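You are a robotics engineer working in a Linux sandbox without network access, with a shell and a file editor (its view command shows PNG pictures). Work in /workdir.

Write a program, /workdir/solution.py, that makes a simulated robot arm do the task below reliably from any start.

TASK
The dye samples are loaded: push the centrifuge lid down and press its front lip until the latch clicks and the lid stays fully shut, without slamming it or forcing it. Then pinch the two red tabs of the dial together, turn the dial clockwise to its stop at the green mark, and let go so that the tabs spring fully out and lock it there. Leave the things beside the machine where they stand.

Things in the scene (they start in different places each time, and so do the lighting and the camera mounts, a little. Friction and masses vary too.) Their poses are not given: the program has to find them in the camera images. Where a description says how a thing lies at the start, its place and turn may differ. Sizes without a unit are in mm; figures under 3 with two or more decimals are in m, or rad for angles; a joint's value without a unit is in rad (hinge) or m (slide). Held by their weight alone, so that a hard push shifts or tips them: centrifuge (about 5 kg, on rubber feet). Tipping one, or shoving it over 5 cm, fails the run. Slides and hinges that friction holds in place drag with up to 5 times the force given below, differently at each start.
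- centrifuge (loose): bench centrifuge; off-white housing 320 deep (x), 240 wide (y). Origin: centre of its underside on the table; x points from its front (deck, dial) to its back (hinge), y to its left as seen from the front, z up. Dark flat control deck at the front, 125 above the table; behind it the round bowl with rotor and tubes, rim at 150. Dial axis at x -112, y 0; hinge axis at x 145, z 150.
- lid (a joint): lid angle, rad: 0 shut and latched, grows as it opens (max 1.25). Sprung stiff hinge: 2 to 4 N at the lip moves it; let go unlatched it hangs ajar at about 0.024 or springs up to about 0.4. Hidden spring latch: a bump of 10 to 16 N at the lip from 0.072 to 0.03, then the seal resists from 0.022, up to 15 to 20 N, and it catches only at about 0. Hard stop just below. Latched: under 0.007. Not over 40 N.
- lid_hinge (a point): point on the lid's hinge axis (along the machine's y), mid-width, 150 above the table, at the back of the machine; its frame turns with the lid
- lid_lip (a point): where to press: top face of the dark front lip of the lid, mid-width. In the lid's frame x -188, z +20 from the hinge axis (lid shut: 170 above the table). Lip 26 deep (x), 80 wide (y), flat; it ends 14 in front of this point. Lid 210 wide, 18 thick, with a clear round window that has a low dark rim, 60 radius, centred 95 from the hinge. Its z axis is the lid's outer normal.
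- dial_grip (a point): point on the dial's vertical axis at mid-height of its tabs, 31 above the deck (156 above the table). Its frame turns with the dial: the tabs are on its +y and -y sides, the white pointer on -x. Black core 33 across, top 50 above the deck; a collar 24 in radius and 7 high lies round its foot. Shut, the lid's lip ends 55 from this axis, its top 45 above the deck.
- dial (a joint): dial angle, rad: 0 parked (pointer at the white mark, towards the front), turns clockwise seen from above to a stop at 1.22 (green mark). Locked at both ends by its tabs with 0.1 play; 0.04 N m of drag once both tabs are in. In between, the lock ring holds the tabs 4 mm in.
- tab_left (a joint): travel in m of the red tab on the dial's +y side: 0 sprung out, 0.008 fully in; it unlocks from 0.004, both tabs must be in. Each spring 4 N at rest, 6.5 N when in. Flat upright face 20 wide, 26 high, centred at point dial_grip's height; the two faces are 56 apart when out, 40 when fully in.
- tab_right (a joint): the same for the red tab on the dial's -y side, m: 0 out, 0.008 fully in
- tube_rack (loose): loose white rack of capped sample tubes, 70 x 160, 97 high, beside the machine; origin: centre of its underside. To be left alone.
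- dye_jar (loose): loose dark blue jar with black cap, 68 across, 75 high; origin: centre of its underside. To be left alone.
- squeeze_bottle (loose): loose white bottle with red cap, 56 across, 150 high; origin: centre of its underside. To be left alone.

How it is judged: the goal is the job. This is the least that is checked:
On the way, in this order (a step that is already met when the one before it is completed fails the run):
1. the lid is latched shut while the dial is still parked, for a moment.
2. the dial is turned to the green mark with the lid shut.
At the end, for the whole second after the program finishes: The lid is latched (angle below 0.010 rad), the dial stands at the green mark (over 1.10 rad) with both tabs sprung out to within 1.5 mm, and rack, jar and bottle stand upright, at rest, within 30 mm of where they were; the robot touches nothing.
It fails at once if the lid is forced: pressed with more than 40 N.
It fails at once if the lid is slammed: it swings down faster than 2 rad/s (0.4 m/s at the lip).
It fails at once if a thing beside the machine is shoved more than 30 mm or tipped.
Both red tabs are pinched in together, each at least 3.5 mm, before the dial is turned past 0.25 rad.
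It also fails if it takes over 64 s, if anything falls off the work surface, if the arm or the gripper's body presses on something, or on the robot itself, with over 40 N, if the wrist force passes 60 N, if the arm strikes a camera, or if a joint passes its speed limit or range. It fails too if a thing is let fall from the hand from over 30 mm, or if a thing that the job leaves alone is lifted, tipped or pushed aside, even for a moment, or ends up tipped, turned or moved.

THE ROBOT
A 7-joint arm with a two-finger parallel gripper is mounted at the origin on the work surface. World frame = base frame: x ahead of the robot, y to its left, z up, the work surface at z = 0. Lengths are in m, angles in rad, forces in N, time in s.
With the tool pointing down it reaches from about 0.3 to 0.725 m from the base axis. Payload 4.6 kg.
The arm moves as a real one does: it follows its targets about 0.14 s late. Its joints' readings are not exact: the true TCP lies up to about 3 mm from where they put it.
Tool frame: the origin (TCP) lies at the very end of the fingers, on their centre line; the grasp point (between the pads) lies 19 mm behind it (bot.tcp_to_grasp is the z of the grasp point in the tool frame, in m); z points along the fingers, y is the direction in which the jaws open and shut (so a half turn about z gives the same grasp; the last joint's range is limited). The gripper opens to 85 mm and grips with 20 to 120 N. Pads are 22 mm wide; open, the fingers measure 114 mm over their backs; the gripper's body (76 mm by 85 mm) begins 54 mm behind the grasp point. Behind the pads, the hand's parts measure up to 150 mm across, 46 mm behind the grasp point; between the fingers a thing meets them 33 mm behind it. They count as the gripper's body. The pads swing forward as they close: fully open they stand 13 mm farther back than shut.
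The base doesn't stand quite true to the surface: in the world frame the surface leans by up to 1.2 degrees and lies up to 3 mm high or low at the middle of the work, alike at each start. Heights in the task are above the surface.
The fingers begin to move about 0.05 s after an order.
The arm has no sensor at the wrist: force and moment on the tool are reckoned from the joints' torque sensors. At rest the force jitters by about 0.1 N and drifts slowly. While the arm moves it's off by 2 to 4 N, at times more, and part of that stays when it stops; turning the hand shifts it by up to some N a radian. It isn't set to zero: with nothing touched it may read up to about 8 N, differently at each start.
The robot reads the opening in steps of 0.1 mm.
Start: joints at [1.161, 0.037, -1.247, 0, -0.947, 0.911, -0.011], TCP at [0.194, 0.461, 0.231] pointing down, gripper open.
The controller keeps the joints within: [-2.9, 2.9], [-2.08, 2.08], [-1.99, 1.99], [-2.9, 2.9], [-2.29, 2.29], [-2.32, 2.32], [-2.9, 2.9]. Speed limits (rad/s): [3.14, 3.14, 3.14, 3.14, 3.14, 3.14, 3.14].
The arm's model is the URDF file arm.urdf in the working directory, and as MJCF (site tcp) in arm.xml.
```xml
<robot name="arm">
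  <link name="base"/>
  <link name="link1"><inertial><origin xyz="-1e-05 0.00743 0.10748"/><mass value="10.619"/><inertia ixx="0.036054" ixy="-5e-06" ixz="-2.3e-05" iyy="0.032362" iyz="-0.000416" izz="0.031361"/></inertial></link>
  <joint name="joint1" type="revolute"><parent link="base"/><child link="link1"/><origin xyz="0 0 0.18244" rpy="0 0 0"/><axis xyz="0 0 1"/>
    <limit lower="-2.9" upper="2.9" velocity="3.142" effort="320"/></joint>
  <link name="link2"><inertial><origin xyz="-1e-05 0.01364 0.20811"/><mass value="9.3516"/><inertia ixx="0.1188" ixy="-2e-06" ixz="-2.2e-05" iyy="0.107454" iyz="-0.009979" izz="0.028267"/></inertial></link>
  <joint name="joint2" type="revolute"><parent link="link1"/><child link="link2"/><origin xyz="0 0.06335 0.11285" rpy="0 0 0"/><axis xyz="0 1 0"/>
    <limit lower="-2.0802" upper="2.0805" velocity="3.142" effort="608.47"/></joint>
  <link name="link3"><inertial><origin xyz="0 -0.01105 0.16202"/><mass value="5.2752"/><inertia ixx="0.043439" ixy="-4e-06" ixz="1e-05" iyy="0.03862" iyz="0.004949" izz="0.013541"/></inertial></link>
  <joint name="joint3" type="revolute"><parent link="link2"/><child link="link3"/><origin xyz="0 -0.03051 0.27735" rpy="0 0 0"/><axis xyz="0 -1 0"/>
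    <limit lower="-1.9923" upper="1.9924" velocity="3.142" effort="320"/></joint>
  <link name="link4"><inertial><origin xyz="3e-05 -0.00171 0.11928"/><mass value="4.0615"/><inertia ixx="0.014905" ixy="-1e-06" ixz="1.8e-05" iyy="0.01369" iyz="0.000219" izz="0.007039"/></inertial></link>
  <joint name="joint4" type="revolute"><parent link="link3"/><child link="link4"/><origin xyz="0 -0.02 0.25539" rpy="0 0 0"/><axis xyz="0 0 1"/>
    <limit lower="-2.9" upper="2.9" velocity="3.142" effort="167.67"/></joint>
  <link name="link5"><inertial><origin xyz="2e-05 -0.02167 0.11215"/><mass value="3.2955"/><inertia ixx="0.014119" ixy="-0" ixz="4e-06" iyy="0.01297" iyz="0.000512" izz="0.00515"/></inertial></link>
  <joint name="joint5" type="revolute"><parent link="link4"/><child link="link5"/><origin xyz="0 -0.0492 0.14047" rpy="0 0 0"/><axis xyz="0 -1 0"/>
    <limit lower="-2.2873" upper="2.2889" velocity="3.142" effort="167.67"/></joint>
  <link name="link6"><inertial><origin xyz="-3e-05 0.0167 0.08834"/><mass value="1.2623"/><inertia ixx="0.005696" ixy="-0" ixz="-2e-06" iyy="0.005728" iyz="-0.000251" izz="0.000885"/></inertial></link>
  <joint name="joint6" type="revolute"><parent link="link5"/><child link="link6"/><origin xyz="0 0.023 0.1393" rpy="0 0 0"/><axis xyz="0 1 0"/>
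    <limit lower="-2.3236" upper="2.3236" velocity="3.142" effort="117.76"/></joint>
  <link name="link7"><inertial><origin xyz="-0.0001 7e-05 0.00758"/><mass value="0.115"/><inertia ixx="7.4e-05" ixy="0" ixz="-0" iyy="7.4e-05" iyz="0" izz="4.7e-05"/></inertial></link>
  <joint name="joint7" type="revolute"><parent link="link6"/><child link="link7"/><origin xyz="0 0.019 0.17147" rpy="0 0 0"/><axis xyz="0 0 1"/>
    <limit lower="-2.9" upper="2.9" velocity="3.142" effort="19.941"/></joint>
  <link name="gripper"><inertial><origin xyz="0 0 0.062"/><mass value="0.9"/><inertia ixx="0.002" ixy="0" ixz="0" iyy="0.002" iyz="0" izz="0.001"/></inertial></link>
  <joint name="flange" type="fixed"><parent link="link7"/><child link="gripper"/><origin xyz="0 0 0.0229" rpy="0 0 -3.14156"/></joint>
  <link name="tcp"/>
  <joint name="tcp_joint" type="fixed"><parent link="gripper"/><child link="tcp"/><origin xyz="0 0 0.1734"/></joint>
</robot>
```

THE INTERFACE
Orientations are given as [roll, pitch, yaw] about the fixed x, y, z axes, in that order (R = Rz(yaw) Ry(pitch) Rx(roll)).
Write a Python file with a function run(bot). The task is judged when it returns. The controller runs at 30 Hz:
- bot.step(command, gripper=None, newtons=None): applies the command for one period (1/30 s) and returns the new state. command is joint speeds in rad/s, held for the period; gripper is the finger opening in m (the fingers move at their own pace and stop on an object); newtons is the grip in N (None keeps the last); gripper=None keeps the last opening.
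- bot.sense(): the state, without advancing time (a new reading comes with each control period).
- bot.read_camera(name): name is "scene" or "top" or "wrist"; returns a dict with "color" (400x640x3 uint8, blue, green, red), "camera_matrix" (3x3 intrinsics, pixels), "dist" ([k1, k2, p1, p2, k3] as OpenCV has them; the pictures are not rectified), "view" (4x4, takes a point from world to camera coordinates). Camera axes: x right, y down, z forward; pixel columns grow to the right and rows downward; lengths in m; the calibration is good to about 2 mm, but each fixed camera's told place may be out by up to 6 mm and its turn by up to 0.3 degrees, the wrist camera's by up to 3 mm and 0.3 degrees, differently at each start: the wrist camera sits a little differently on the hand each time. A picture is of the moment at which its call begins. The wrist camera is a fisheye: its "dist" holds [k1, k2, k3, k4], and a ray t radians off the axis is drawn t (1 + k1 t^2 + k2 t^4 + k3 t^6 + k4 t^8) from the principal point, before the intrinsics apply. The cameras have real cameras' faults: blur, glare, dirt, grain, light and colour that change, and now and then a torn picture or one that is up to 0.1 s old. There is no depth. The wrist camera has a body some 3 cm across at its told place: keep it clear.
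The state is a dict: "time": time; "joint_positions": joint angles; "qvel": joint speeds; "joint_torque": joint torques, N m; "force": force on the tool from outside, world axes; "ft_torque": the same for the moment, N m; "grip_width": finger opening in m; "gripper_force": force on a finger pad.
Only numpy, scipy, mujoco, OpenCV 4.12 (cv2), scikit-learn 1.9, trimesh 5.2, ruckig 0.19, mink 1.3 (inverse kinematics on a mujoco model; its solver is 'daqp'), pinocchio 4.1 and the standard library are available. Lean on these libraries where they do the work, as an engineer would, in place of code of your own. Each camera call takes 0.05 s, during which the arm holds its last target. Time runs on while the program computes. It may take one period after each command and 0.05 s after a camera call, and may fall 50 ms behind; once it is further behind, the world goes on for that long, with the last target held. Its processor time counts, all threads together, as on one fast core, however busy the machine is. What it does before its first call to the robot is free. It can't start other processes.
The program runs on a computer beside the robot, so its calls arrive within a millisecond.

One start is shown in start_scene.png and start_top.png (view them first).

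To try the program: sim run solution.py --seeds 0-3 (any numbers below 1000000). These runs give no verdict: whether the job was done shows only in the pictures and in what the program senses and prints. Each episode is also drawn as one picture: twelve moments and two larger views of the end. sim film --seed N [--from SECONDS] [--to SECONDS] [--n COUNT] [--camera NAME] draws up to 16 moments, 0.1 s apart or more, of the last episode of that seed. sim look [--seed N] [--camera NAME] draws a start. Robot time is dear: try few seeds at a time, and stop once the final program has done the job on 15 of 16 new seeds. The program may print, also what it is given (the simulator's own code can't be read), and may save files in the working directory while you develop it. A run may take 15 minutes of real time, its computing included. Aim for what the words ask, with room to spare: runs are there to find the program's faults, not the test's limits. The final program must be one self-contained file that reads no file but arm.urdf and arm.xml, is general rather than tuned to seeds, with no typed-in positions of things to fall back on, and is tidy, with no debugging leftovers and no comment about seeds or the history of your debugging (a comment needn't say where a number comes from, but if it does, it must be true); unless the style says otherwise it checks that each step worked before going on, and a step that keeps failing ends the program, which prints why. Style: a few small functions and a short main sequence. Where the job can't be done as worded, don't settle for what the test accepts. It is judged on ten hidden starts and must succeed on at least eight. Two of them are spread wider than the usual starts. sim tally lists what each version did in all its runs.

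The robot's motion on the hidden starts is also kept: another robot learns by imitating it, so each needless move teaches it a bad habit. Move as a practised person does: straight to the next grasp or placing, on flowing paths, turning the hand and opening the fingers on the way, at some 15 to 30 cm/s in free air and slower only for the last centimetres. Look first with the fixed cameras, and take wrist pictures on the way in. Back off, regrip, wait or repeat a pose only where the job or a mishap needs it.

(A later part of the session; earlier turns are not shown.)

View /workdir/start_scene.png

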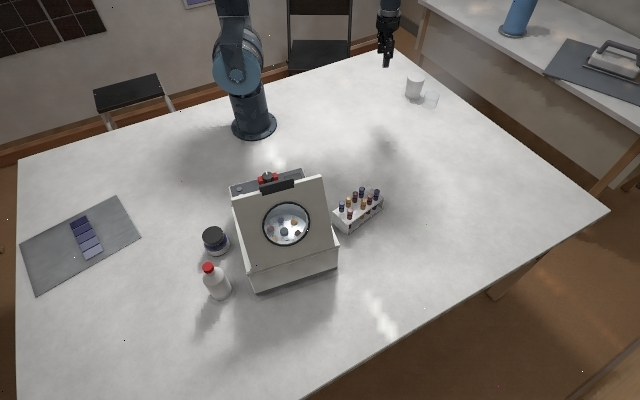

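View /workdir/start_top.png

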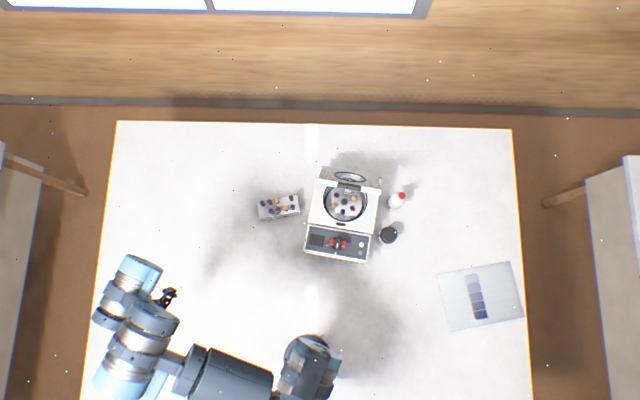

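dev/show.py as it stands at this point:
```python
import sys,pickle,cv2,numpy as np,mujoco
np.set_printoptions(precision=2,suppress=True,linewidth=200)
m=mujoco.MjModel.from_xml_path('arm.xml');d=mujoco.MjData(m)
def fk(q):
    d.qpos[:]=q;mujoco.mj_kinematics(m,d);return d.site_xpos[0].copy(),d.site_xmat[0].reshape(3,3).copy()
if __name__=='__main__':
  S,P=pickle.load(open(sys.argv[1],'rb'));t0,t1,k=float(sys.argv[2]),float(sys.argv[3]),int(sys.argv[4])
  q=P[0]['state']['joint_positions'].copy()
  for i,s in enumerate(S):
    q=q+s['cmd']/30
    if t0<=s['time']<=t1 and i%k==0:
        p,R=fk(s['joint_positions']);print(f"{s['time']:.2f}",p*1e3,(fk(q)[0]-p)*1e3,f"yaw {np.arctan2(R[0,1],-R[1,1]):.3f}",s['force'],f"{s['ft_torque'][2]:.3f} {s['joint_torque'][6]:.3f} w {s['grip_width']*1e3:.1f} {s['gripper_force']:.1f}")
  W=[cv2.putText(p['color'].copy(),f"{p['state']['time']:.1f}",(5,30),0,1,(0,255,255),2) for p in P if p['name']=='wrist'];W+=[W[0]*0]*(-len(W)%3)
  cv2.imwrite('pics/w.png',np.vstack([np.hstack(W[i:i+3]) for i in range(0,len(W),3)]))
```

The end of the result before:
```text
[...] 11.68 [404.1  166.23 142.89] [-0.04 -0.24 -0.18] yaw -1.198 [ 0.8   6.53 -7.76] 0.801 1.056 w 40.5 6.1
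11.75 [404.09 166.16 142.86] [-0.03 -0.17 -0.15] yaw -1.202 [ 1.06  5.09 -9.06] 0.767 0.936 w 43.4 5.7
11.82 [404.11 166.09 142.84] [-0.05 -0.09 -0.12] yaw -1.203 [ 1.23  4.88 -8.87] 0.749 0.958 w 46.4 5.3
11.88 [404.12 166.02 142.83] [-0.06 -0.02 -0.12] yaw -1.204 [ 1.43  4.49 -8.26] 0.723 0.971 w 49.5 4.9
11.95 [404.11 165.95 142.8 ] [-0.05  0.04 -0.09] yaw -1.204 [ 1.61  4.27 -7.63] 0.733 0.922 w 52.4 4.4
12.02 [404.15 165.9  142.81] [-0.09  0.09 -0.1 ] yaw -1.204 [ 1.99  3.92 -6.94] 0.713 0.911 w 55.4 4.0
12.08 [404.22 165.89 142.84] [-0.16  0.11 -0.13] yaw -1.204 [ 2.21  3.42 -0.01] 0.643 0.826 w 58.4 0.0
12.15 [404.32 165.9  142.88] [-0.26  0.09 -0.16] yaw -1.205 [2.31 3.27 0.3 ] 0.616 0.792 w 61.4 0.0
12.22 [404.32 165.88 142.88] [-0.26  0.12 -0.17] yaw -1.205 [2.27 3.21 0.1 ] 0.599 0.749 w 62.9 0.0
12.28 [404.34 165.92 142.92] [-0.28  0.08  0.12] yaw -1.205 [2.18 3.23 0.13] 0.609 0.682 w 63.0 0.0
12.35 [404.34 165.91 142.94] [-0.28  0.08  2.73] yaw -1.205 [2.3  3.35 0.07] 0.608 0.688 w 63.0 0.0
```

```bash
cd /workdir; cp solution.py dev/with_prints.py; sed -i '/# DEV$/d' solution.py; awk 'length>120' solution.py; sed -n '15,45p;265,400p' solution.py; sim run solution.py --seeds 200-215
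```

```text
TRIES = 3

HINGE = np.array([0.145, 0.0, 0.150])      # machine frame
DIAL = np.array([-0.112, 0.0, 0.125])      # foot of the dial, in the middle of the deck
DECK_HALF = (0.043, 0.112)                 # half sizes of the dark deck
WINDOW = np.array([-0.095, 0.0, 0.020])    # lid frame
LIP_HEIGHT = 0.170                         # lid shut
LID_MAX = 1.25
DIAL_STOP = 1.22
PAD_HALF = 0.011

FREE_SPEED, SWING_SPEED, TOUCH_SPEED = 0.28, 0.14, 0.09
ACCELERATION = 0.6
ABOVE_LATCH = 0.11                         # lid angle at which the swing gives way to the press
BUMP_FORCE = 7.0                           # more than the hinge takes, less than the latch's bump
LATCH_FORCE = 27.5                         # above seal and hinge together, well under the 40 N limit
LATCHED_DEPTH = 0.0095                     # only a latched lip stays this far below the bump's start
DIAL_OPENING, RELEASE_OPENING = 0.072, 0.063
PINCH_FORCE = 30.0
STOP_TORQUE = 0.4

CIRCLE = np.array([[np.cos(t), np.sin(t), 0] for t in np.arange(48) * np.pi / 24])


class Failure(Exception):
    """A step did not work; the message says which."""


# ---------------------------------------------------------------- geometry

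def on_machine(machine, points):

    def give_way(self, zero, move, **grip):
        """One step by move, yielding to any force beyond the sensor's error."""
        force = self.state["force"] - zero
        shift = 0.0004 * DT * force * max(0.0, 1 - 3.0 / (np.linalg.norm(force) + 1e-9))
        self.step(self.pose + move + [*shift, 0, 0], **grip)


# ---------------------------------------------------------------- the job

def on_lip(machine, angle):
    """Hand pose that holds the lid at angle: the front edge of the shut fingertips on its lip."""
    tilt = 0.25 * angle
    contact = on_lid(np.r_[machine[:4], angle], np.array([-0.198 + 0.010 * min(angle, 1), 0, 0.020]))
    to_tcp = Rotation.from_euler("yz", [-tilt, machine[3]]).apply([PAD_HALF, 0, 0])
    return np.r_[contact + to_tcp, machine[3], tilt]


def swing_lid(arm, machine):
    """Reach over the open lid, hook the fingertips behind its lip and bring it down to the latch."""
    hook = on_lip(machine, machine[4] + 0.2)
    homeward = (arm.pose - hook) / np.linalg.norm((arm.pose - hook)[:2])
    crest = hook + 0.17 * homeward
    crest[2] = hook[2] + 0.07
    swing = [(on_lip(machine, angle), TOUCH_SPEED if angle > machine[4] - 0.2 else SWING_SPEED)
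             for angle in np.linspace(machine[4] + 0.1, ABOVE_LATCH, 11)]
    arm.glide([(crest, FREE_SPEED), (hook + [0, 0, 0.05, 0, 0], FREE_SPEED), (hook, TOUCH_SPEED), *swing],
              end_speed=0.02, gripper=0.0, newtons=60)
    if not arm.touching():
        raise Failure("the fingertips missed the lid")


def press_lip(arm, machine, angle):
    """Press on from angle through latch and seal, ever slower as the force grows.

    Returns the last angle aimed at and the height at which the lid began to resist.
    """
    zero, resisted = arm.state["force"][2] - arm.load(), -np.inf
    while (force := max(arm.load(), arm.state["force"][2] - zero - 4)) < LATCH_FORCE:
        angle -= 0.003 * (LATCH_FORCE + 6 - force) * DT
        if angle < -0.1:
            raise Failure("the lid gives no resistance where it should be shut")
        arm.step(on_lip(machine, angle))
        if arm.load() > BUMP_FORCE:
            resisted = max(resisted, arm.height())
    return angle, resisted


def latch_lid(arm, machine, camera_error):
    """Press, then ease off: a latched lid stays down, an unlatched one follows the fingertips up.

    Returns the machine's pose as seen from close by, with its height as felt.
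    """
    angle, bump = ABOVE_LATCH, -np.inf
    for _ in range(TRIES):
        angle, resisted = press_lip(arm, machine, angle)
        bump = max(bump, resisted)
        seen = locate_shut_lid(arm, machine, camera_error)
        while arm.touching() and arm.height() < bump - LATCHED_DEPTH:
            angle += 0.12 * DT
            arm.step(on_lip(machine, angle))
        if not arm.touching():
            return np.r_[seen[:2], arm.height() - LIP_HEIGHT, seen[3], 0]
    raise Failure("the lid does not stay latched")


def reach_dial(arm, machine):
    """Arc from the lip to the dial, opening the fingers so that they come down beside the tabs."""
    grasp = np.r_[on_machine(machine, DIAL + [0, 0, 0.018]), machine[3], 0]
    rise = np.array([0, 0, 0.022, 0, 0])
    arm.glide([(arm.pose + rise, SWING_SPEED), (grasp + 2.4 * rise, SWING_SPEED), (grasp, TOUCH_SPEED)],
              gripper=DIAL_OPENING, newtons=PINCH_FORCE)
    arm.settle(4)


def pinch_tabs(arm, zero):
    """Close on the tabs, letting them centre the hand; True if both are in."""
    for width in np.arange(arm.state["grip_width"], 0.020, -0.002):
        rise = 0.0003 if 0.040 < width < 0.062 else 0.0      # the pads swing forward as they close
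        arm.give_way(zero, [0, 0, rise, 0, 0], gripper=width)
    return 0.036 < arm.state["grip_width"] < 0.043


def turn_dial(arm, machine, zero):
    """Turn clockwise, slowly for the last part; True if the stop is felt where it belongs."""
    rate, free_torque = 0.0, arm.state["ft_torque"][2]
    while (left := DIAL_STOP - (machine[3] - arm.pose[3])) > -0.2:
        rate = min(rate + 4 * DT, np.clip(4 * left, 0.17, 1.1))
        arm.give_way(zero, [0, 0, 0, -rate * DT, 0])
        torque = arm.state["ft_torque"][2]
        if left > 0.2 or torque < free_torque:
            free_torque += 0.2 * (torque - free_torque)
        if torque - free_torque > STOP_TORQUE or np.linalg.norm(arm.state["force"] - zero) > 35:
            break
    return machine[3] - arm.yaw() > DIAL_STOP - 0.06


def release_tabs(arm):
    """Open gently; True if both tabs push on the pads past where the lock ring would hold them."""
    followed = False
    for width in np.r_[np.arange(0.038, RELEASE_OPENING, 0.0015), [RELEASE_OPENING] * 4]:
        arm.step(arm.pose, gripper=width)
        followed |= arm.state["grip_width"] > 0.053 and arm.load() > 6
    return followed


def lock_dial(arm, machine):
    for _ in range(TRIES):
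        zero = arm.state["force"]
        at_stop = pinch_tabs(arm, zero) and turn_dial(arm, machine, zero)
        if release_tabs(arm) and at_stop:
            return
    raise Failure("the dial does not lock at the green mark")


def run(bot):
    arm = Arm(bot)
    try:
        machine = locate_machine(bot)
        camera_error = wrist_camera_error(arm)
        swing_lid(arm, machine)
        machine = latch_lid(arm, machine, camera_error)
        reach_dial(arm, machine)
        lock_dial(arm, machine)
        arm.glide([(arm.pose + [0, 0, 0.06, 0, 0], SWING_SPEED)])
        arm.settle(4)
        print("The lid is latched and the dial is locked at the green mark.")
    except Failure as failure:
        print(f"Stopped: {failure}.")
seed 200: ran (14.22 s, 0.12 s of it while the program computed)
  peaks (forces smoothed over 0.04 s; joint_speed as a share of its limit): {'wrist_N': 30.99, 'joint_speed': 0.35}
  printed:
    The lid is latched and the dial is locked at the green mark.
seed 201: ran (14.27 s, 0.13 s of it while the program computed)
  peaks (forces smoothed over 0.04 s; joint_speed as a share of its limit): {'wrist_N': 30.37, 'joint_speed': 0.35}
  printed:
    The lid is latched and the dial is locked at the green mark.
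seed 202: ran (14.19 s, 0.12 s of it while the program computed)
  peaks (forces smoothed over 0.04 s; joint_speed as a share of its limit): {'wrist_N': 30.06, 'joint_speed': 0.35}
  printed:
    The lid is latched and the dial is locked at the green mark.
seed 203: ran (14.14 s, 0.17 s of it while the program computed)
  peaks (forces smoothed over 0.04 s; joint_speed as a share of its limit): {'wrist_N': 31.28, 'joint_speed': 0.35}
  printed:
    The lid is latched and the dial is locked at the green mark.
seed 204: ran (14.23 s, 0.13 s of it while the program computed)
  peaks (forces smoothed over 0.04 s; joint_speed as a share of its limit): {'wrist_N': 30.85, 'joint_speed': 0.35}
  printed:
    The lid is latched and the dial is locked at the green mark.
seed 205: ran (14.5 s, 0.13 s of it while the program computed)
  peaks (forces smoothed over 0.04 s; joint_speed as a share of its limit): {'wrist_N': 30.34, 'joint_speed': 0.35}
  printed:
    The lid is latched and the dial is locked at the green mark.
seed 206: ran (16.27 s, 0.13 s of it while the program computed)
  peaks (forces smoothed over 0.04 s; joint_speed as a share of its limit): {'wrist_N': 30.07, 'joint_speed': 0.35}
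  printed:
    The lid is latched and the dial is locked at the green mark.
seed 207: ran (14.78 s, 0.15 s of it while the program computed)
  peaks (forces smoothed over 0.04 s; joint_speed as a share of its limit): {'wrist_N': 30.64, 'joint_speed': 0.35}
  printed:
    The lid is latched and the dial is locked at the green mark.
seed 208: ran (13.91 s, 0.14 s of it while the program computed)
  peaks (forces smoothed over 0.04 s; joint_speed as a share of its limit): {'wrist_N': 30.73, 'joint_speed': 0.35}
  printed:
    The lid is latched and the dial is locked at the green mark.
seed 209: ran (14.12 s, 0.12 s of it while the program computed)
  peaks (forces smoothed over 0.04 s; joint_speed as a share of its limit): {'wrist_N': 30.6, 'joint_speed': 0.35}
  printed:
    The lid is latched and the dial is locked at the green mark.
seed 210: ran (14.02 s, 0.15 s of it while the program computed)
  peaks (forces smoothed over 0.04 s; joint_speed as a share of its limit): {'wrist_N': 31.28, 'joint_speed': 0.35}
  printed:
    The lid is latched and the dial is locked at the green mark.
seed 211: ran (14.81 s, 0.11 s of it while the program computed)
  peaks (forces smoothed over 0.04 s; joint_speed as a share of its limit): {'wrist_N': 30.42, 'joint_speed': 0.35}
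  printed:
    The lid is latched and the dial is locked at the green mark.
seed 212: ran (14.67 s, 0.13 s of it while the program computed)
  peaks (forces smoothed over 0.04 s; joint_speed as a share of its limit): {'wrist_N': 30.41, 'joint_speed': 0.35}
  printed:
    The lid is latched and the dial is locked at the green mark.
seed 213: ran (14.2 s, 0.13 s of it while the program computed)
  peaks (forces smoothed over 0.04 s; joint_speed as a share of its limit): {'wrist_N': 30.38, 'joint_speed': 0.35}
  printed:
    The lid is latched and the dial is locked at the green mark.
seed 214: ran (14.26 s, 0.12 s of it while the program computed)
  peaks (forces smoothed over 0.04 s; joint_speed as a share of its limit): {'wrist_N': 30.65, 'joint_speed': 0.35}
  printed:
    The lid is latched and the dial is locked at the green mark.
seed 215: ran (14.14 s, 0.17 s of it while the program computed)
  peaks (forces smoothed over 0.04 s; joint_speed as a share of its limit): {'wrist_N': 30.6, 'joint_speed': 0.35}
  printed:
    The lid is latched and the dial is locked at the green mark.
seed 200 drawn, picture: /workdir/pics/film_45_200.png
seed 201 drawn, picture: /workdir/pics/film_45_201.png
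seed 202 drawn, picture: /workdir/pics/film_45_202.png
seed 203 drawn, picture: /workdir/pics/film_45_203.png
seed 204 drawn, picture: /workdir/pics/film_45_204.png
seed 205 drawn, picture: /workdir/pics/film_45_205.png
seed 206 drawn, picture: /workdir/pics/film_45_206.png
seed 207 drawn, picture: /workdir/pics/film_45_207.png
seed 208 drawn, picture: /workdir/pics/film_45_208.png
seed 209 drawn, picture: /workdir/pics/film_45_209.png
seed 210 drawn, picture: /workdir/pics/film_45_210.png
seed 211 drawn, picture: /workdir/pics/film_45_211.png
seed 212 drawn, picture: /workdir/pics/film_45_212.png
seed 213 drawn, picture: /workdir/pics/film_45_213.png
seed 214 drawn, picture: /workdir/pics/film_45_214.png
seed 215 drawn, picture: /workdir/pics/film_45_215.png
16 run
```

```bash
cd /workdir; python -c "
import cv2,numpy as np
I=[cv2.imread(f'pics/film_45_{s}.png') for s in range(200,216)]
T=[cv2.putText(cv2.resize(i[790:990,130:400],None,fx=1.75,fy=1.75,interpolation=cv2.INTER_CUBIC),str(200+k),(5,25),0,.8,(0,255,255),2) for k,i in enumerate(I)]
cv2.imwrite('pics/ends.png',np.vstack([np.hstack(T[i:i+4]) for i in range(0,16,4)]))
T=[np.hstack([cv2.resize(x[45:195,70:240],None,fx=1.4,fy=1.4) for x in (i[:225,:300],i[450:675,900:])]) for i in I]
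cv2.imwrite('pics/ba.png',np.vstack([np.hstack(T[i:i+4]) for i in range(0,16,4)]))"; sim film --seed 206 --from 8 --to 15.5 --n 16 --camera wrist
```

View /workdir/pics/ends.png

View /workdir/pics/ba.png

```text
picture: /workdir/pics/part_0_206.png
```

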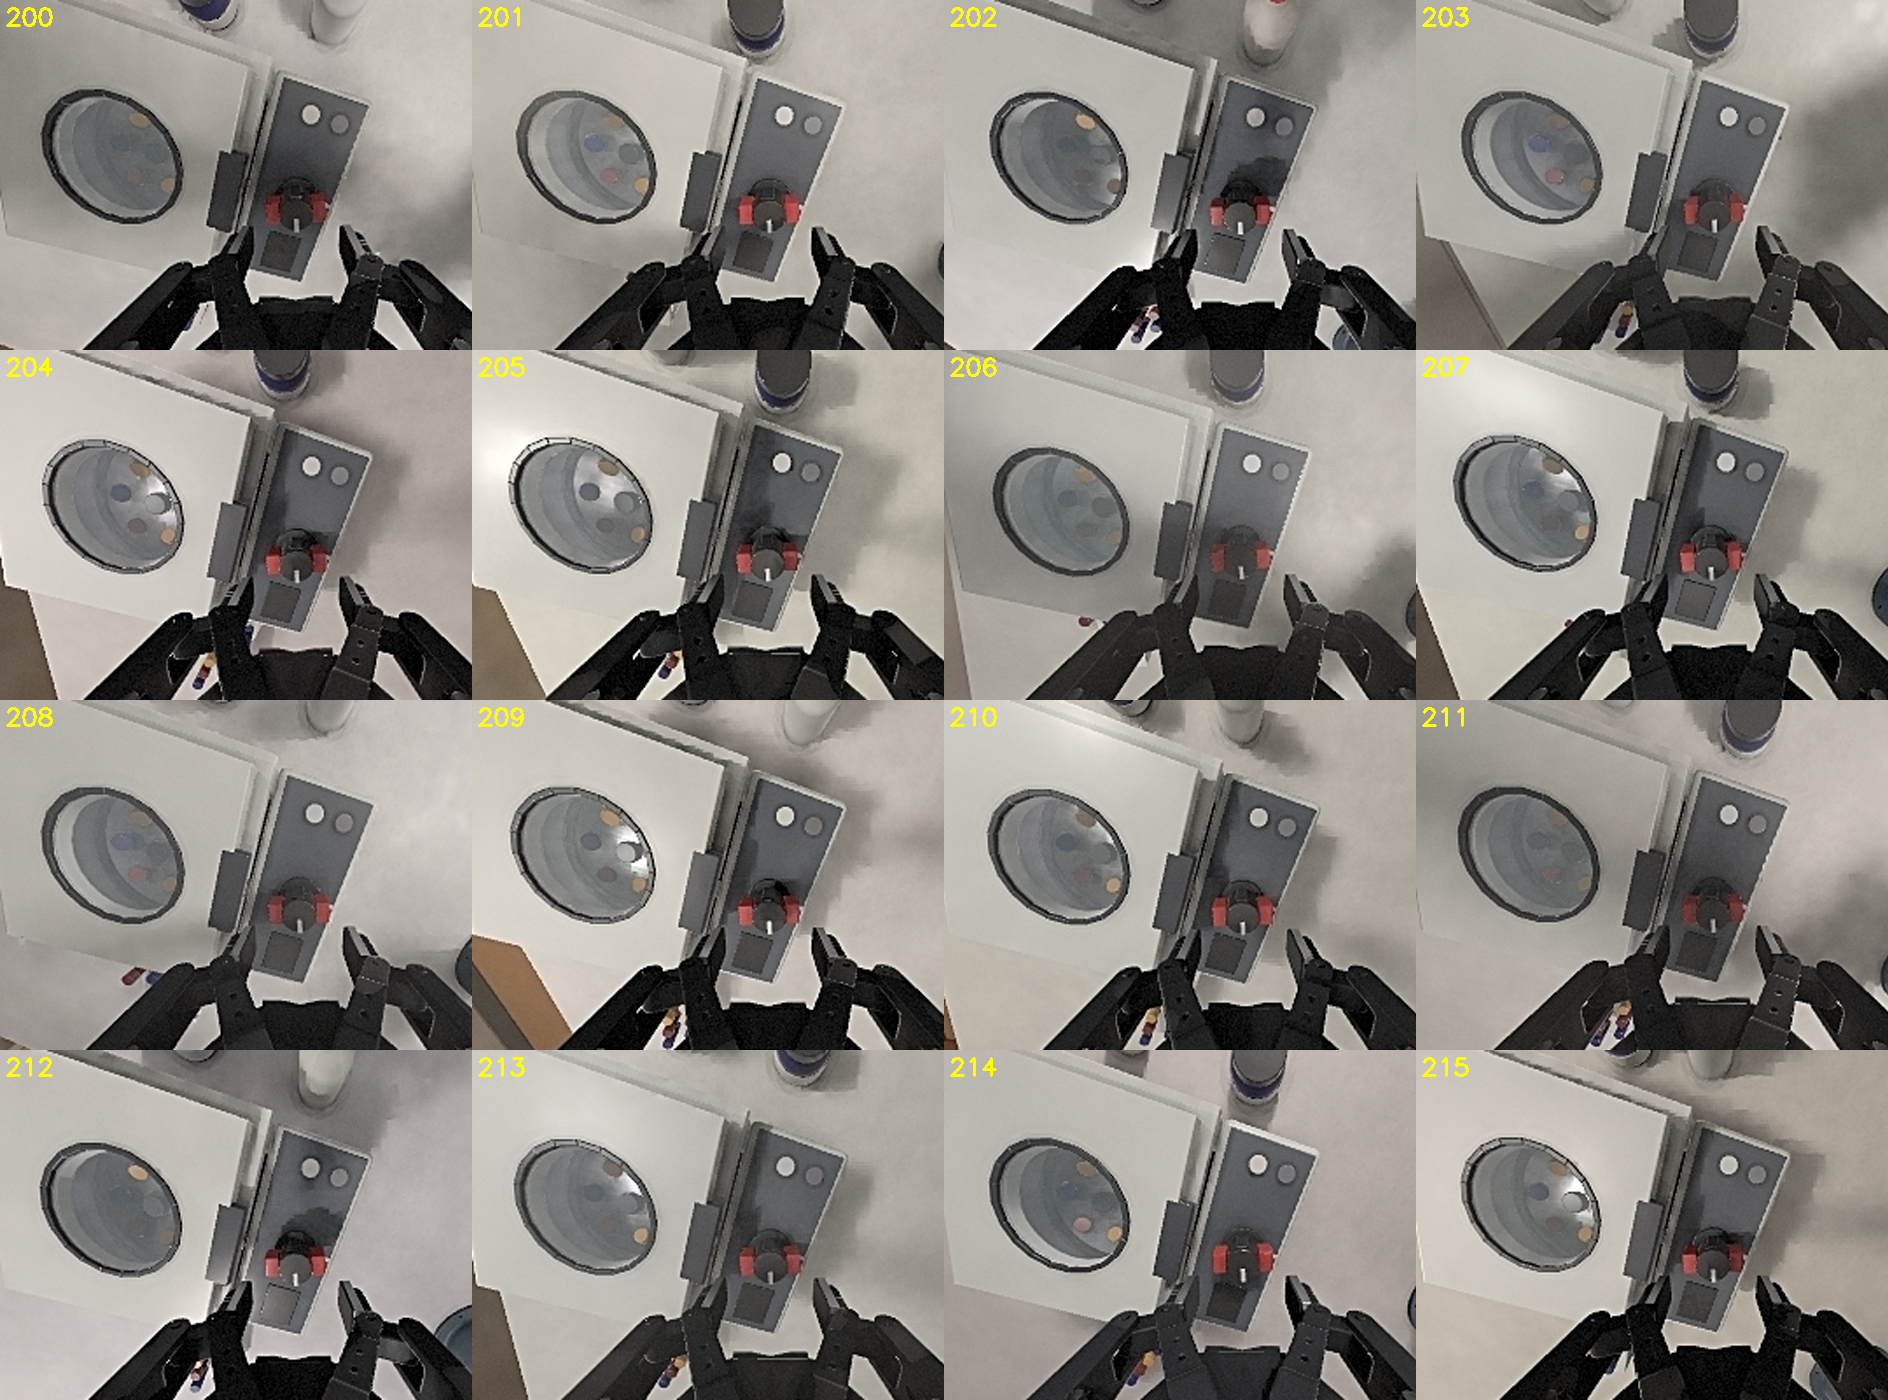

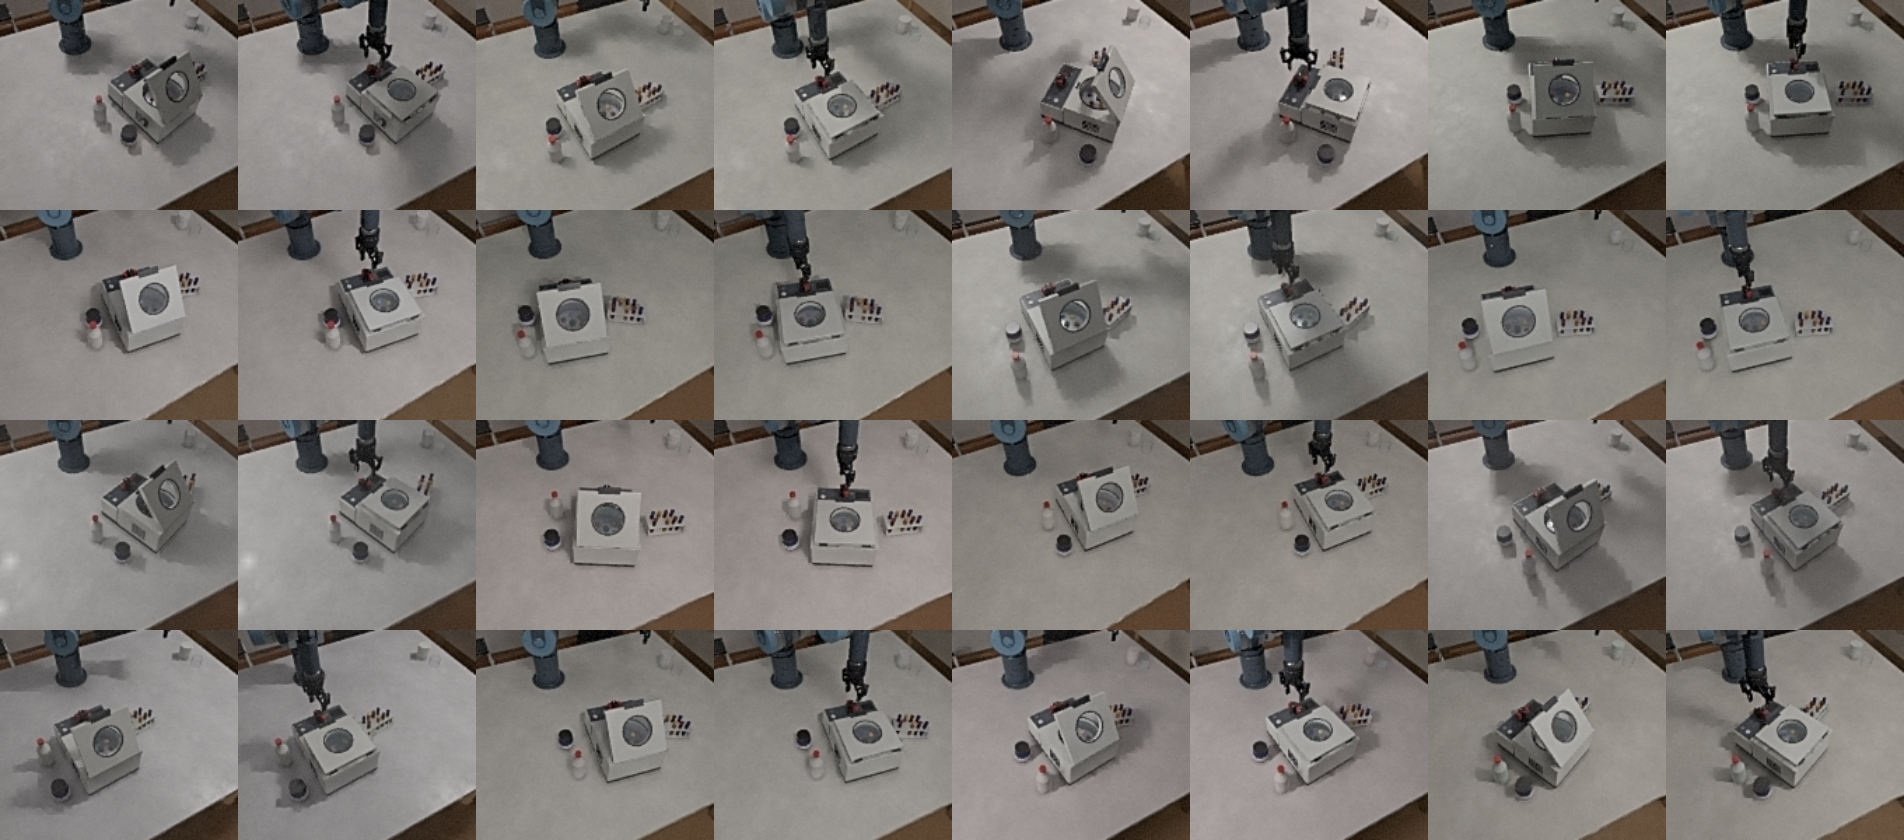

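```bash
cd /workdir; (cat dev/with_prints.py; cat dev/wrap.py) > dev/try.py; sim run dev/try.py --seeds 206 | tee dev/out.txt; f=$(grep -o 'data/log.*' dev/out.txt | head -1); python dev/show.py $f 9.6 14.5 2
```

View /workdir/pics/part_0_206.png

```text
seed 206: ran (16.22 s, 0.12 s of it while the program computed)
  peaks (forces smoothed over 0.04 s; joint_speed as a share of its limit): {'wrist_N': 30.08, 'joint_speed': 0.35}
  printed:
    fixed [ 5.68525617e-01 -3.78963749e-02 -1.18666093e-06  3.91619948e-02
      9.50000000e-01] 1.0 0.53568053 [ 5.66525617e-01 -3.78963749e-02 -1.18666093e-06  3.91619948e-02
      9.50000000e-01] 0.88975036
    hand [ 0.00161879 -0.00075279  0.00172995] 0.8611111111111112
    wrist [ 0.56752562 -0.03789637 -0.0025744   0.03916199  0.        ] [ 5.68521765e-01 -3.82975332e-02 -6.81785755e-05  4.18688391e-02
     -4.91042194e-04] 1.0
    release 0.011511196078726998 0.17028014050760515
    pinch 0.037962 59.90908205509186
    turned 1.047932819537045 0.10735070405121161 [0.00041519 0.00031117 0.02152256] [ 0.50573394 -2.67670882 -0.47982912]
    pinch 0.03762 60.36327123641968
    turned 1.276813211775294 -0.07436244767335287 [-0.00031342 -0.00034952  0.02547734] [-0.94077983  1.43081151  5.10713338]
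    The lid is latched and the dial is locked at the green mark.
    data/log_1799217796.124.pkl
seed 206 drawn, picture: /workdir/pics/film_46_206.png
1 run
9.62 [457.08 -42.88 146.55] [-0.55  0.06  0.88] yaw 0.042 [1.4  8.24 4.25] 0.235 0.065 w 38.1 29.6
9.68 [457.06 -42.85 146.59] [-0.54  0.13  0.88] yaw 0.042 [2.37 8.   3.31] 0.213 0.097 w 38.1 29.7
9.75 [457.01 -42.87 146.61] [-0.49  0.23  0.88] yaw 0.042 [3.1  7.76 1.37] 0.207 0.136 w 38.0 29.9
9.82 [456.99 -42.85 146.64] [-0.46  0.29  0.86] yaw 0.042 [3.69 7.71 0.67] 0.195 0.226 w 38.0 30.0
9.88 [456.99 -42.85 146.64] [-0.44  0.37  0.85] yaw 0.042 [4.07 7.11 0.25] 0.202 0.499 w 38.0 30.0
9.95 [456.99 -42.81 146.65] [-0.42  0.39  0.82] yaw 0.038 [4.51 6.47 0.15] 0.412 1.053 w 38.0 30.0
10.02 [456.97 -42.77 146.69] [-0.38  0.4   0.78] yaw 0.020 [ 5.32  5.01 -2.  ] 0.608 1.349 w 38.0 30.2
10.08 [457.   -42.73 146.7 ] [-0.37  0.39  0.72] yaw -0.012 [ 5.69  3.44 -2.01] 0.549 1.370 w 37.8 30.3
10.15 [456.99 -42.74 146.72] [-0.33  0.41  0.68] yaw -0.062 [ 4.77  1.39 -1.41] 0.377 1.098 w 37.8 30.3
10.22 [456.99 -42.76 146.7 ] [-0.32  0.43  0.69] yaw -0.125 [ 4.93  1.38 -2.34] 0.602 1.075 w 37.8 30.3
10.28 [457.   -42.77 146.73] [-0.31  0.44  0.63] yaw -0.195 [ 5.91  1.1  -2.46] 0.614 1.021 w 37.8 30.3
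10.35 [456.98 -42.79 146.7 ] [-0.26  0.45  0.61] yaw -0.267 [ 5.46  1.36 -1.69] 0.767 1.083 w 37.8 30.3
10.42 [456.99 -42.84 146.71] [-0.23  0.49  0.58] yaw -0.339 [ 6.21  0.66 -2.  ] 0.723 1.036 w 37.8 30.3
10.48 [457.01 -42.86 146.71] [-0.2   0.49  0.54] yaw -0.413 [ 6.16 -0.42 -2.47] 0.613 0.919 w 37.8 30.3
10.55 [457.02 -42.9  146.72] [-0.16  0.5   0.47] yaw -0.486 [ 4.96 -0.45 -4.19] 0.633 0.925 w 37.8 30.3
10.62 [457.03 -42.91 146.72] [-0.14  0.49  0.4 ] yaw -0.559 [ 4.77 -0.57 -3.31] 0.729 1.065 w 37.8 30.3
10.68 [457.04 -42.95 146.72] [-0.12  0.5   0.35] yaw -0.632 [ 4.2  -1.1  -3.68] 0.677 0.969 w 37.8 30.3
10.75 [457.05 -42.95 146.72] [-0.11  0.44  0.28] yaw -0.706 [ 4.54 -2.5  -3.64] 0.532 0.852 w 37.8 30.3
10.82 [457.04 -43.01 146.72] [-0.07  0.45  0.19] yaw -0.779 [ 4.41 -1.41 -4.34] 0.869 1.202 w 37.8 30.3
10.88 [457.05 -43.02 146.71] [-0.04  0.4   0.14] yaw -0.852 [ 4.34 -2.29 -2.69] 0.857 1.095 w 37.8 30.7
10.95 [457.07 -43.05 146.68] [-0.04  0.39  0.13] yaw -0.922 [ 3.87 -1.87 -0.54] 0.992 0.914 w 37.8 31.0
11.02 [457.06 -43.07 146.67] [-0.03  0.4   0.13] yaw -0.981 [ 2.6  -0.9   0.37] 1.086 0.997 w 37.8 31.3
11.08 [457.05 -43.1  146.65] [-0.01  0.43  0.15] yaw -1.028 [ 3.38 -1.32  0.79] 1.222 1.157 w 37.8 31.4
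11.15 [456.97 -43.08 146.57] [0.07 0.4  0.23] yaw -1.062 [  1.59  -0.36 -12.82] 1.080 0.556 w 38.9 13.5
11.22 [456.79 -43.05 146.41] [0.24 0.38 0.39] yaw -1.076 [ 3.64  1.99 -8.44] 1.092 1.071 w 42.0 5.9
11.28 [456.78 -43.05 146.36] [0.25 0.38 0.44] yaw -1.082 [ 3.44  1.74 -8.45] 1.019 1.115 w 44.9 5.5
11.35 [456.71 -43.03 146.37] [0.32 0.36 0.44] yaw -1.084 [ 3.46  1.46 -8.08] 0.982 1.190 w 47.9 5.0
11.42 [456.7  -43.04 146.38] [0.34 0.37 0.42] yaw -1.085 [ 3.12  1.65 -1.44] 0.891 1.098 w 51.0 1.2
11.48 [456.93 -43.06 146.67] [0.1  0.39 0.13] yaw -1.085 [ 3.85  2.46 -2.07] 0.975 1.066 w 53.9 3.8
11.55 [456.95 -43.06 146.72] [0.08 0.39 0.08] yaw -1.085 [3.26 1.39 0.36] 0.862 1.109 w 56.9 0.2
11.62 [457.25 -43.11 146.96] [-0.22  0.44 -0.16] yaw -1.086 [3.64 1.51 0.63] 0.871 1.083 w 60.0 0.0
11.68 [457.36 -43.08 147.04] [-0.33  0.4  -0.24] yaw -1.086 [3.56 1.45 0.61] 0.867 1.062 w 62.6 0.0
11.75 [457.38 -43.05 147.06] [-0.35  0.38 -0.26] yaw -1.085 [3.61 1.44 0.58] 0.858 1.025 w 63.0 0.0
11.82 [457.38 -43.01 147.05] [-0.34  0.33  0.06] yaw -1.085 [3.64 1.44 0.58] 0.859 1.064 w 63.0 0.0
11.88 [457.41 -42.96 147.11] [-0.37  0.28  0.59] yaw -1.085 [3.57 1.4  0.49] 0.846 1.064 w 60.0 0.0
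11.95 [457.2  -42.91 147.43] [-0.17  0.24  0.87] yaw -1.085 [ 0.15 -1.35  5.13] 0.908 1.056 w 56.0 2.8
12.02 [457.64 -42.85 148.15] [-0.63  0.15  0.84] yaw -1.085 [2.7  3.12 7.83] 0.946 1.091 w 52.1 4.5
12.08 [457.86 -42.69 148.86] [-0.86  0.02  0.86] yaw -1.085 [2.19 2.37 8.92] 0.834 1.033 w 48.1 5.2
12.15 [457.95 -42.66 149.54] [-0.97  0.02  0.92] yaw -1.085 [1.95 3.2  7.17] 0.901 1.133 w 44.1 5.8
12.22 [457.37 -42.67 150.13] [-0.45  0.04  0.45] yaw -1.085 [-7.79 -5.85 13.5 ] 0.938 1.120 w 40.2 13.1
12.28 [457.03 -42.84 150.88] [-0.31  0.02  0.12] yaw -1.085 [-4.97 -5.22  9.43] 1.098 1.176 w 38.0 29.2
12.35 [456.97 -42.87 150.98] [-0.41 -0.09  0.18] yaw -1.085 [-2.58 -4.61  5.84] 1.063 1.050 w 37.8 29.4
12.42 [456.93 -42.87 151.08] [-0.47 -0.19  0.15] yaw -1.085 [-0.83 -4.46  2.11] 1.118 1.044 w 37.7 29.8
12.48 [456.9  -42.92 151.19] [-0.51 -0.23  0.06] yaw -1.085 [ 0.41 -3.61 -1.24] 1.084 0.854 w 37.6 30.2
12.55 [456.88 -42.96 151.23] [-0.53 -0.26 -0.01] yaw -1.085 [ 1.26 -2.49 -3.37] 1.071 1.008 w 37.6 30.4
12.62 [456.88 -43.   151.29] [-0.55 -0.27 -0.13] yaw -1.088 [ 2.07 -1.73 -5.1 ] 1.107 1.815 w 37.5 30.5
12.68 [456.83 -43.06 151.35] [-0.53 -0.25 -0.28] yaw -1.103 [ 3.62 -0.6  -6.73] 1.103 1.305 w 37.5 30.7
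12.75 [456.82 -43.09 151.4 ] [-0.5  -0.24 -0.47] yaw -1.118 [ 4.8   0.13 -8.88] 1.174 1.403 w 37.4 30.9
12.82 [456.82 -43.11 151.38] [-0.49 -0.25 -0.62] yaw -1.132 [ 4.54  0.41 -7.76] 1.181 1.337 w 37.4 31.3
12.88 [456.81 -43.15 151.34] [-0.46 -0.23 -0.71] yaw -1.144 [ 4.09  0.76 -4.85] 1.122 1.338 w 37.4 31.9
12.95 [456.83 -43.18 151.29] [-0.48 -0.2  -0.71] yaw -1.156 [ 3.75  1.69 -2.06] 1.201 1.451 w 37.4 32.6
13.02 [456.84 -43.19 151.26] [-0.49 -0.19 -0.68] yaw -1.167 [2.54 1.87 0.59] 0.994 1.242 w 37.4 33.1
13.08 [456.82 -43.21 151.22] [-0.47 -0.17 -0.64] yaw -1.179 [2.61 2.38 1.8 ] 1.063 1.280 w 37.4 33.5
13.15 [456.83 -43.25 151.19] [-0.48 -0.14 -0.61] yaw -1.190 [2.94 2.71 3.05] 1.141 1.430 w 37.4 33.8
13.22 [456.82 -43.27 151.17] [-0.47 -0.11 -0.59] yaw -1.202 [2.47 2.5  4.2 ] 0.994 1.199 w 37.4 34.1
13.28 [456.82 -43.27 151.15] [-0.48 -0.1  -0.54] yaw -1.213 [2.39 2.83 5.67] 1.079 1.306 w 37.4 34.7
13.35 [456.8  -43.3  151.14] [-0.48 -0.06 -0.46] yaw -1.224 [2.3  2.84 6.28] 1.237 1.491 w 37.4 35.5
13.42 [456.79 -43.27 151.14] [-0.48 -0.07 -0.38] yaw -1.235 [2.67 2.87 5.69] 1.449 1.660 w 37.4 36.2
13.48 [456.77 -43.27 151.12] [-0.47 -0.06 -0.36] yaw -1.246 [ 3.93  3.01 -1.96] 1.582 1.696 w 37.8 29.9
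13.55 [456.53 -43.23 150.74] [-0.22 -0.11  0.02] yaw -1.254 [ 3.33  4.3  -6.11] 1.178 1.389 w 40.5 6.5
13.62 [456.25 -43.23 150.59] [ 0.06 -0.11  0.16] yaw -1.257 [ 3.32  2.08 -7.32] 1.077 1.238 w 43.4 5.6
13.68 [456.25 -43.23 150.6 ] [ 0.06 -0.11  0.16] yaw -1.258 [ 3.38  2.19 -7.89] 1.037 1.232 w 46.4 5.3
13.75 [456.23 -43.22 150.59] [ 0.08 -0.11  0.17] yaw -1.258 [ 3.57  2.13 -7.75] 1.036 1.242 w 49.5 4.9
13.82 [456.24 -43.25 150.58] [ 0.07 -0.08  0.18] yaw -1.258 [ 3.56  2.27 -6.98] 1.023 1.231 w 52.4 4.5
13.88 [456.25 -43.24 150.59] [ 0.06 -0.09  0.17] yaw -1.258 [ 3.62  2.15 -6.48] 0.994 1.211 w 55.4 4.0
13.95 [456.28 -43.26 150.63] [ 0.03 -0.08  0.12] yaw -1.259 [3.05 1.8  0.93] 0.907 1.137 w 58.4 0.0
14.02 [456.29 -43.25 150.64] [ 0.02 -0.09  0.12] yaw -1.259 [3.33 1.91 0.86] 0.910 1.029 w 61.4 0.0
14.08 [456.34 -43.25 150.7 ] [-0.03 -0.08  0.06] yaw -1.259 [3.41 1.93 0.85] 0.912 1.064 w 62.9 0.0
14.15 [456.39 -43.26 150.76] [-0.08 -0.07  0.33] yaw -1.259 [3.36 1.84 0.78] 0.902 0.955 w 63.0 0.0
14.22 [456.43 -43.26 150.91] [-0.12 -0.07  2.81] yaw -1.259 [3.31 1.84 0.69] 0.893 0.954 w 63.0 0.0
14.28 [456.53 -43.28 151.91] [-0.23 -0.06  7.07] yaw -1.259 [3.35 1.8  0.3 ] 0.890 0.886 w 63.0 0.0
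14.35 [456.66 -43.3  154.8 ] [-0.35 -0.04 12.06] yaw -1.259 [ 3.06  1.63 -0.61] 0.794 0.726 w 63.0 0.0
14.42 [456.49 -43.28 160.23] [-0.18 -0.06 15.89] yaw -1.259 [ 3.13  0.81 -0.46] 0.736 0.630 w 63.0 0.0
14.48 [456.49 -43.27 168.01] [-0.18 -0.07 17.39] yaw -1.259 [ 3.75 -0.47 -0.27] 0.677 0.514 w 63.0 0.0
```

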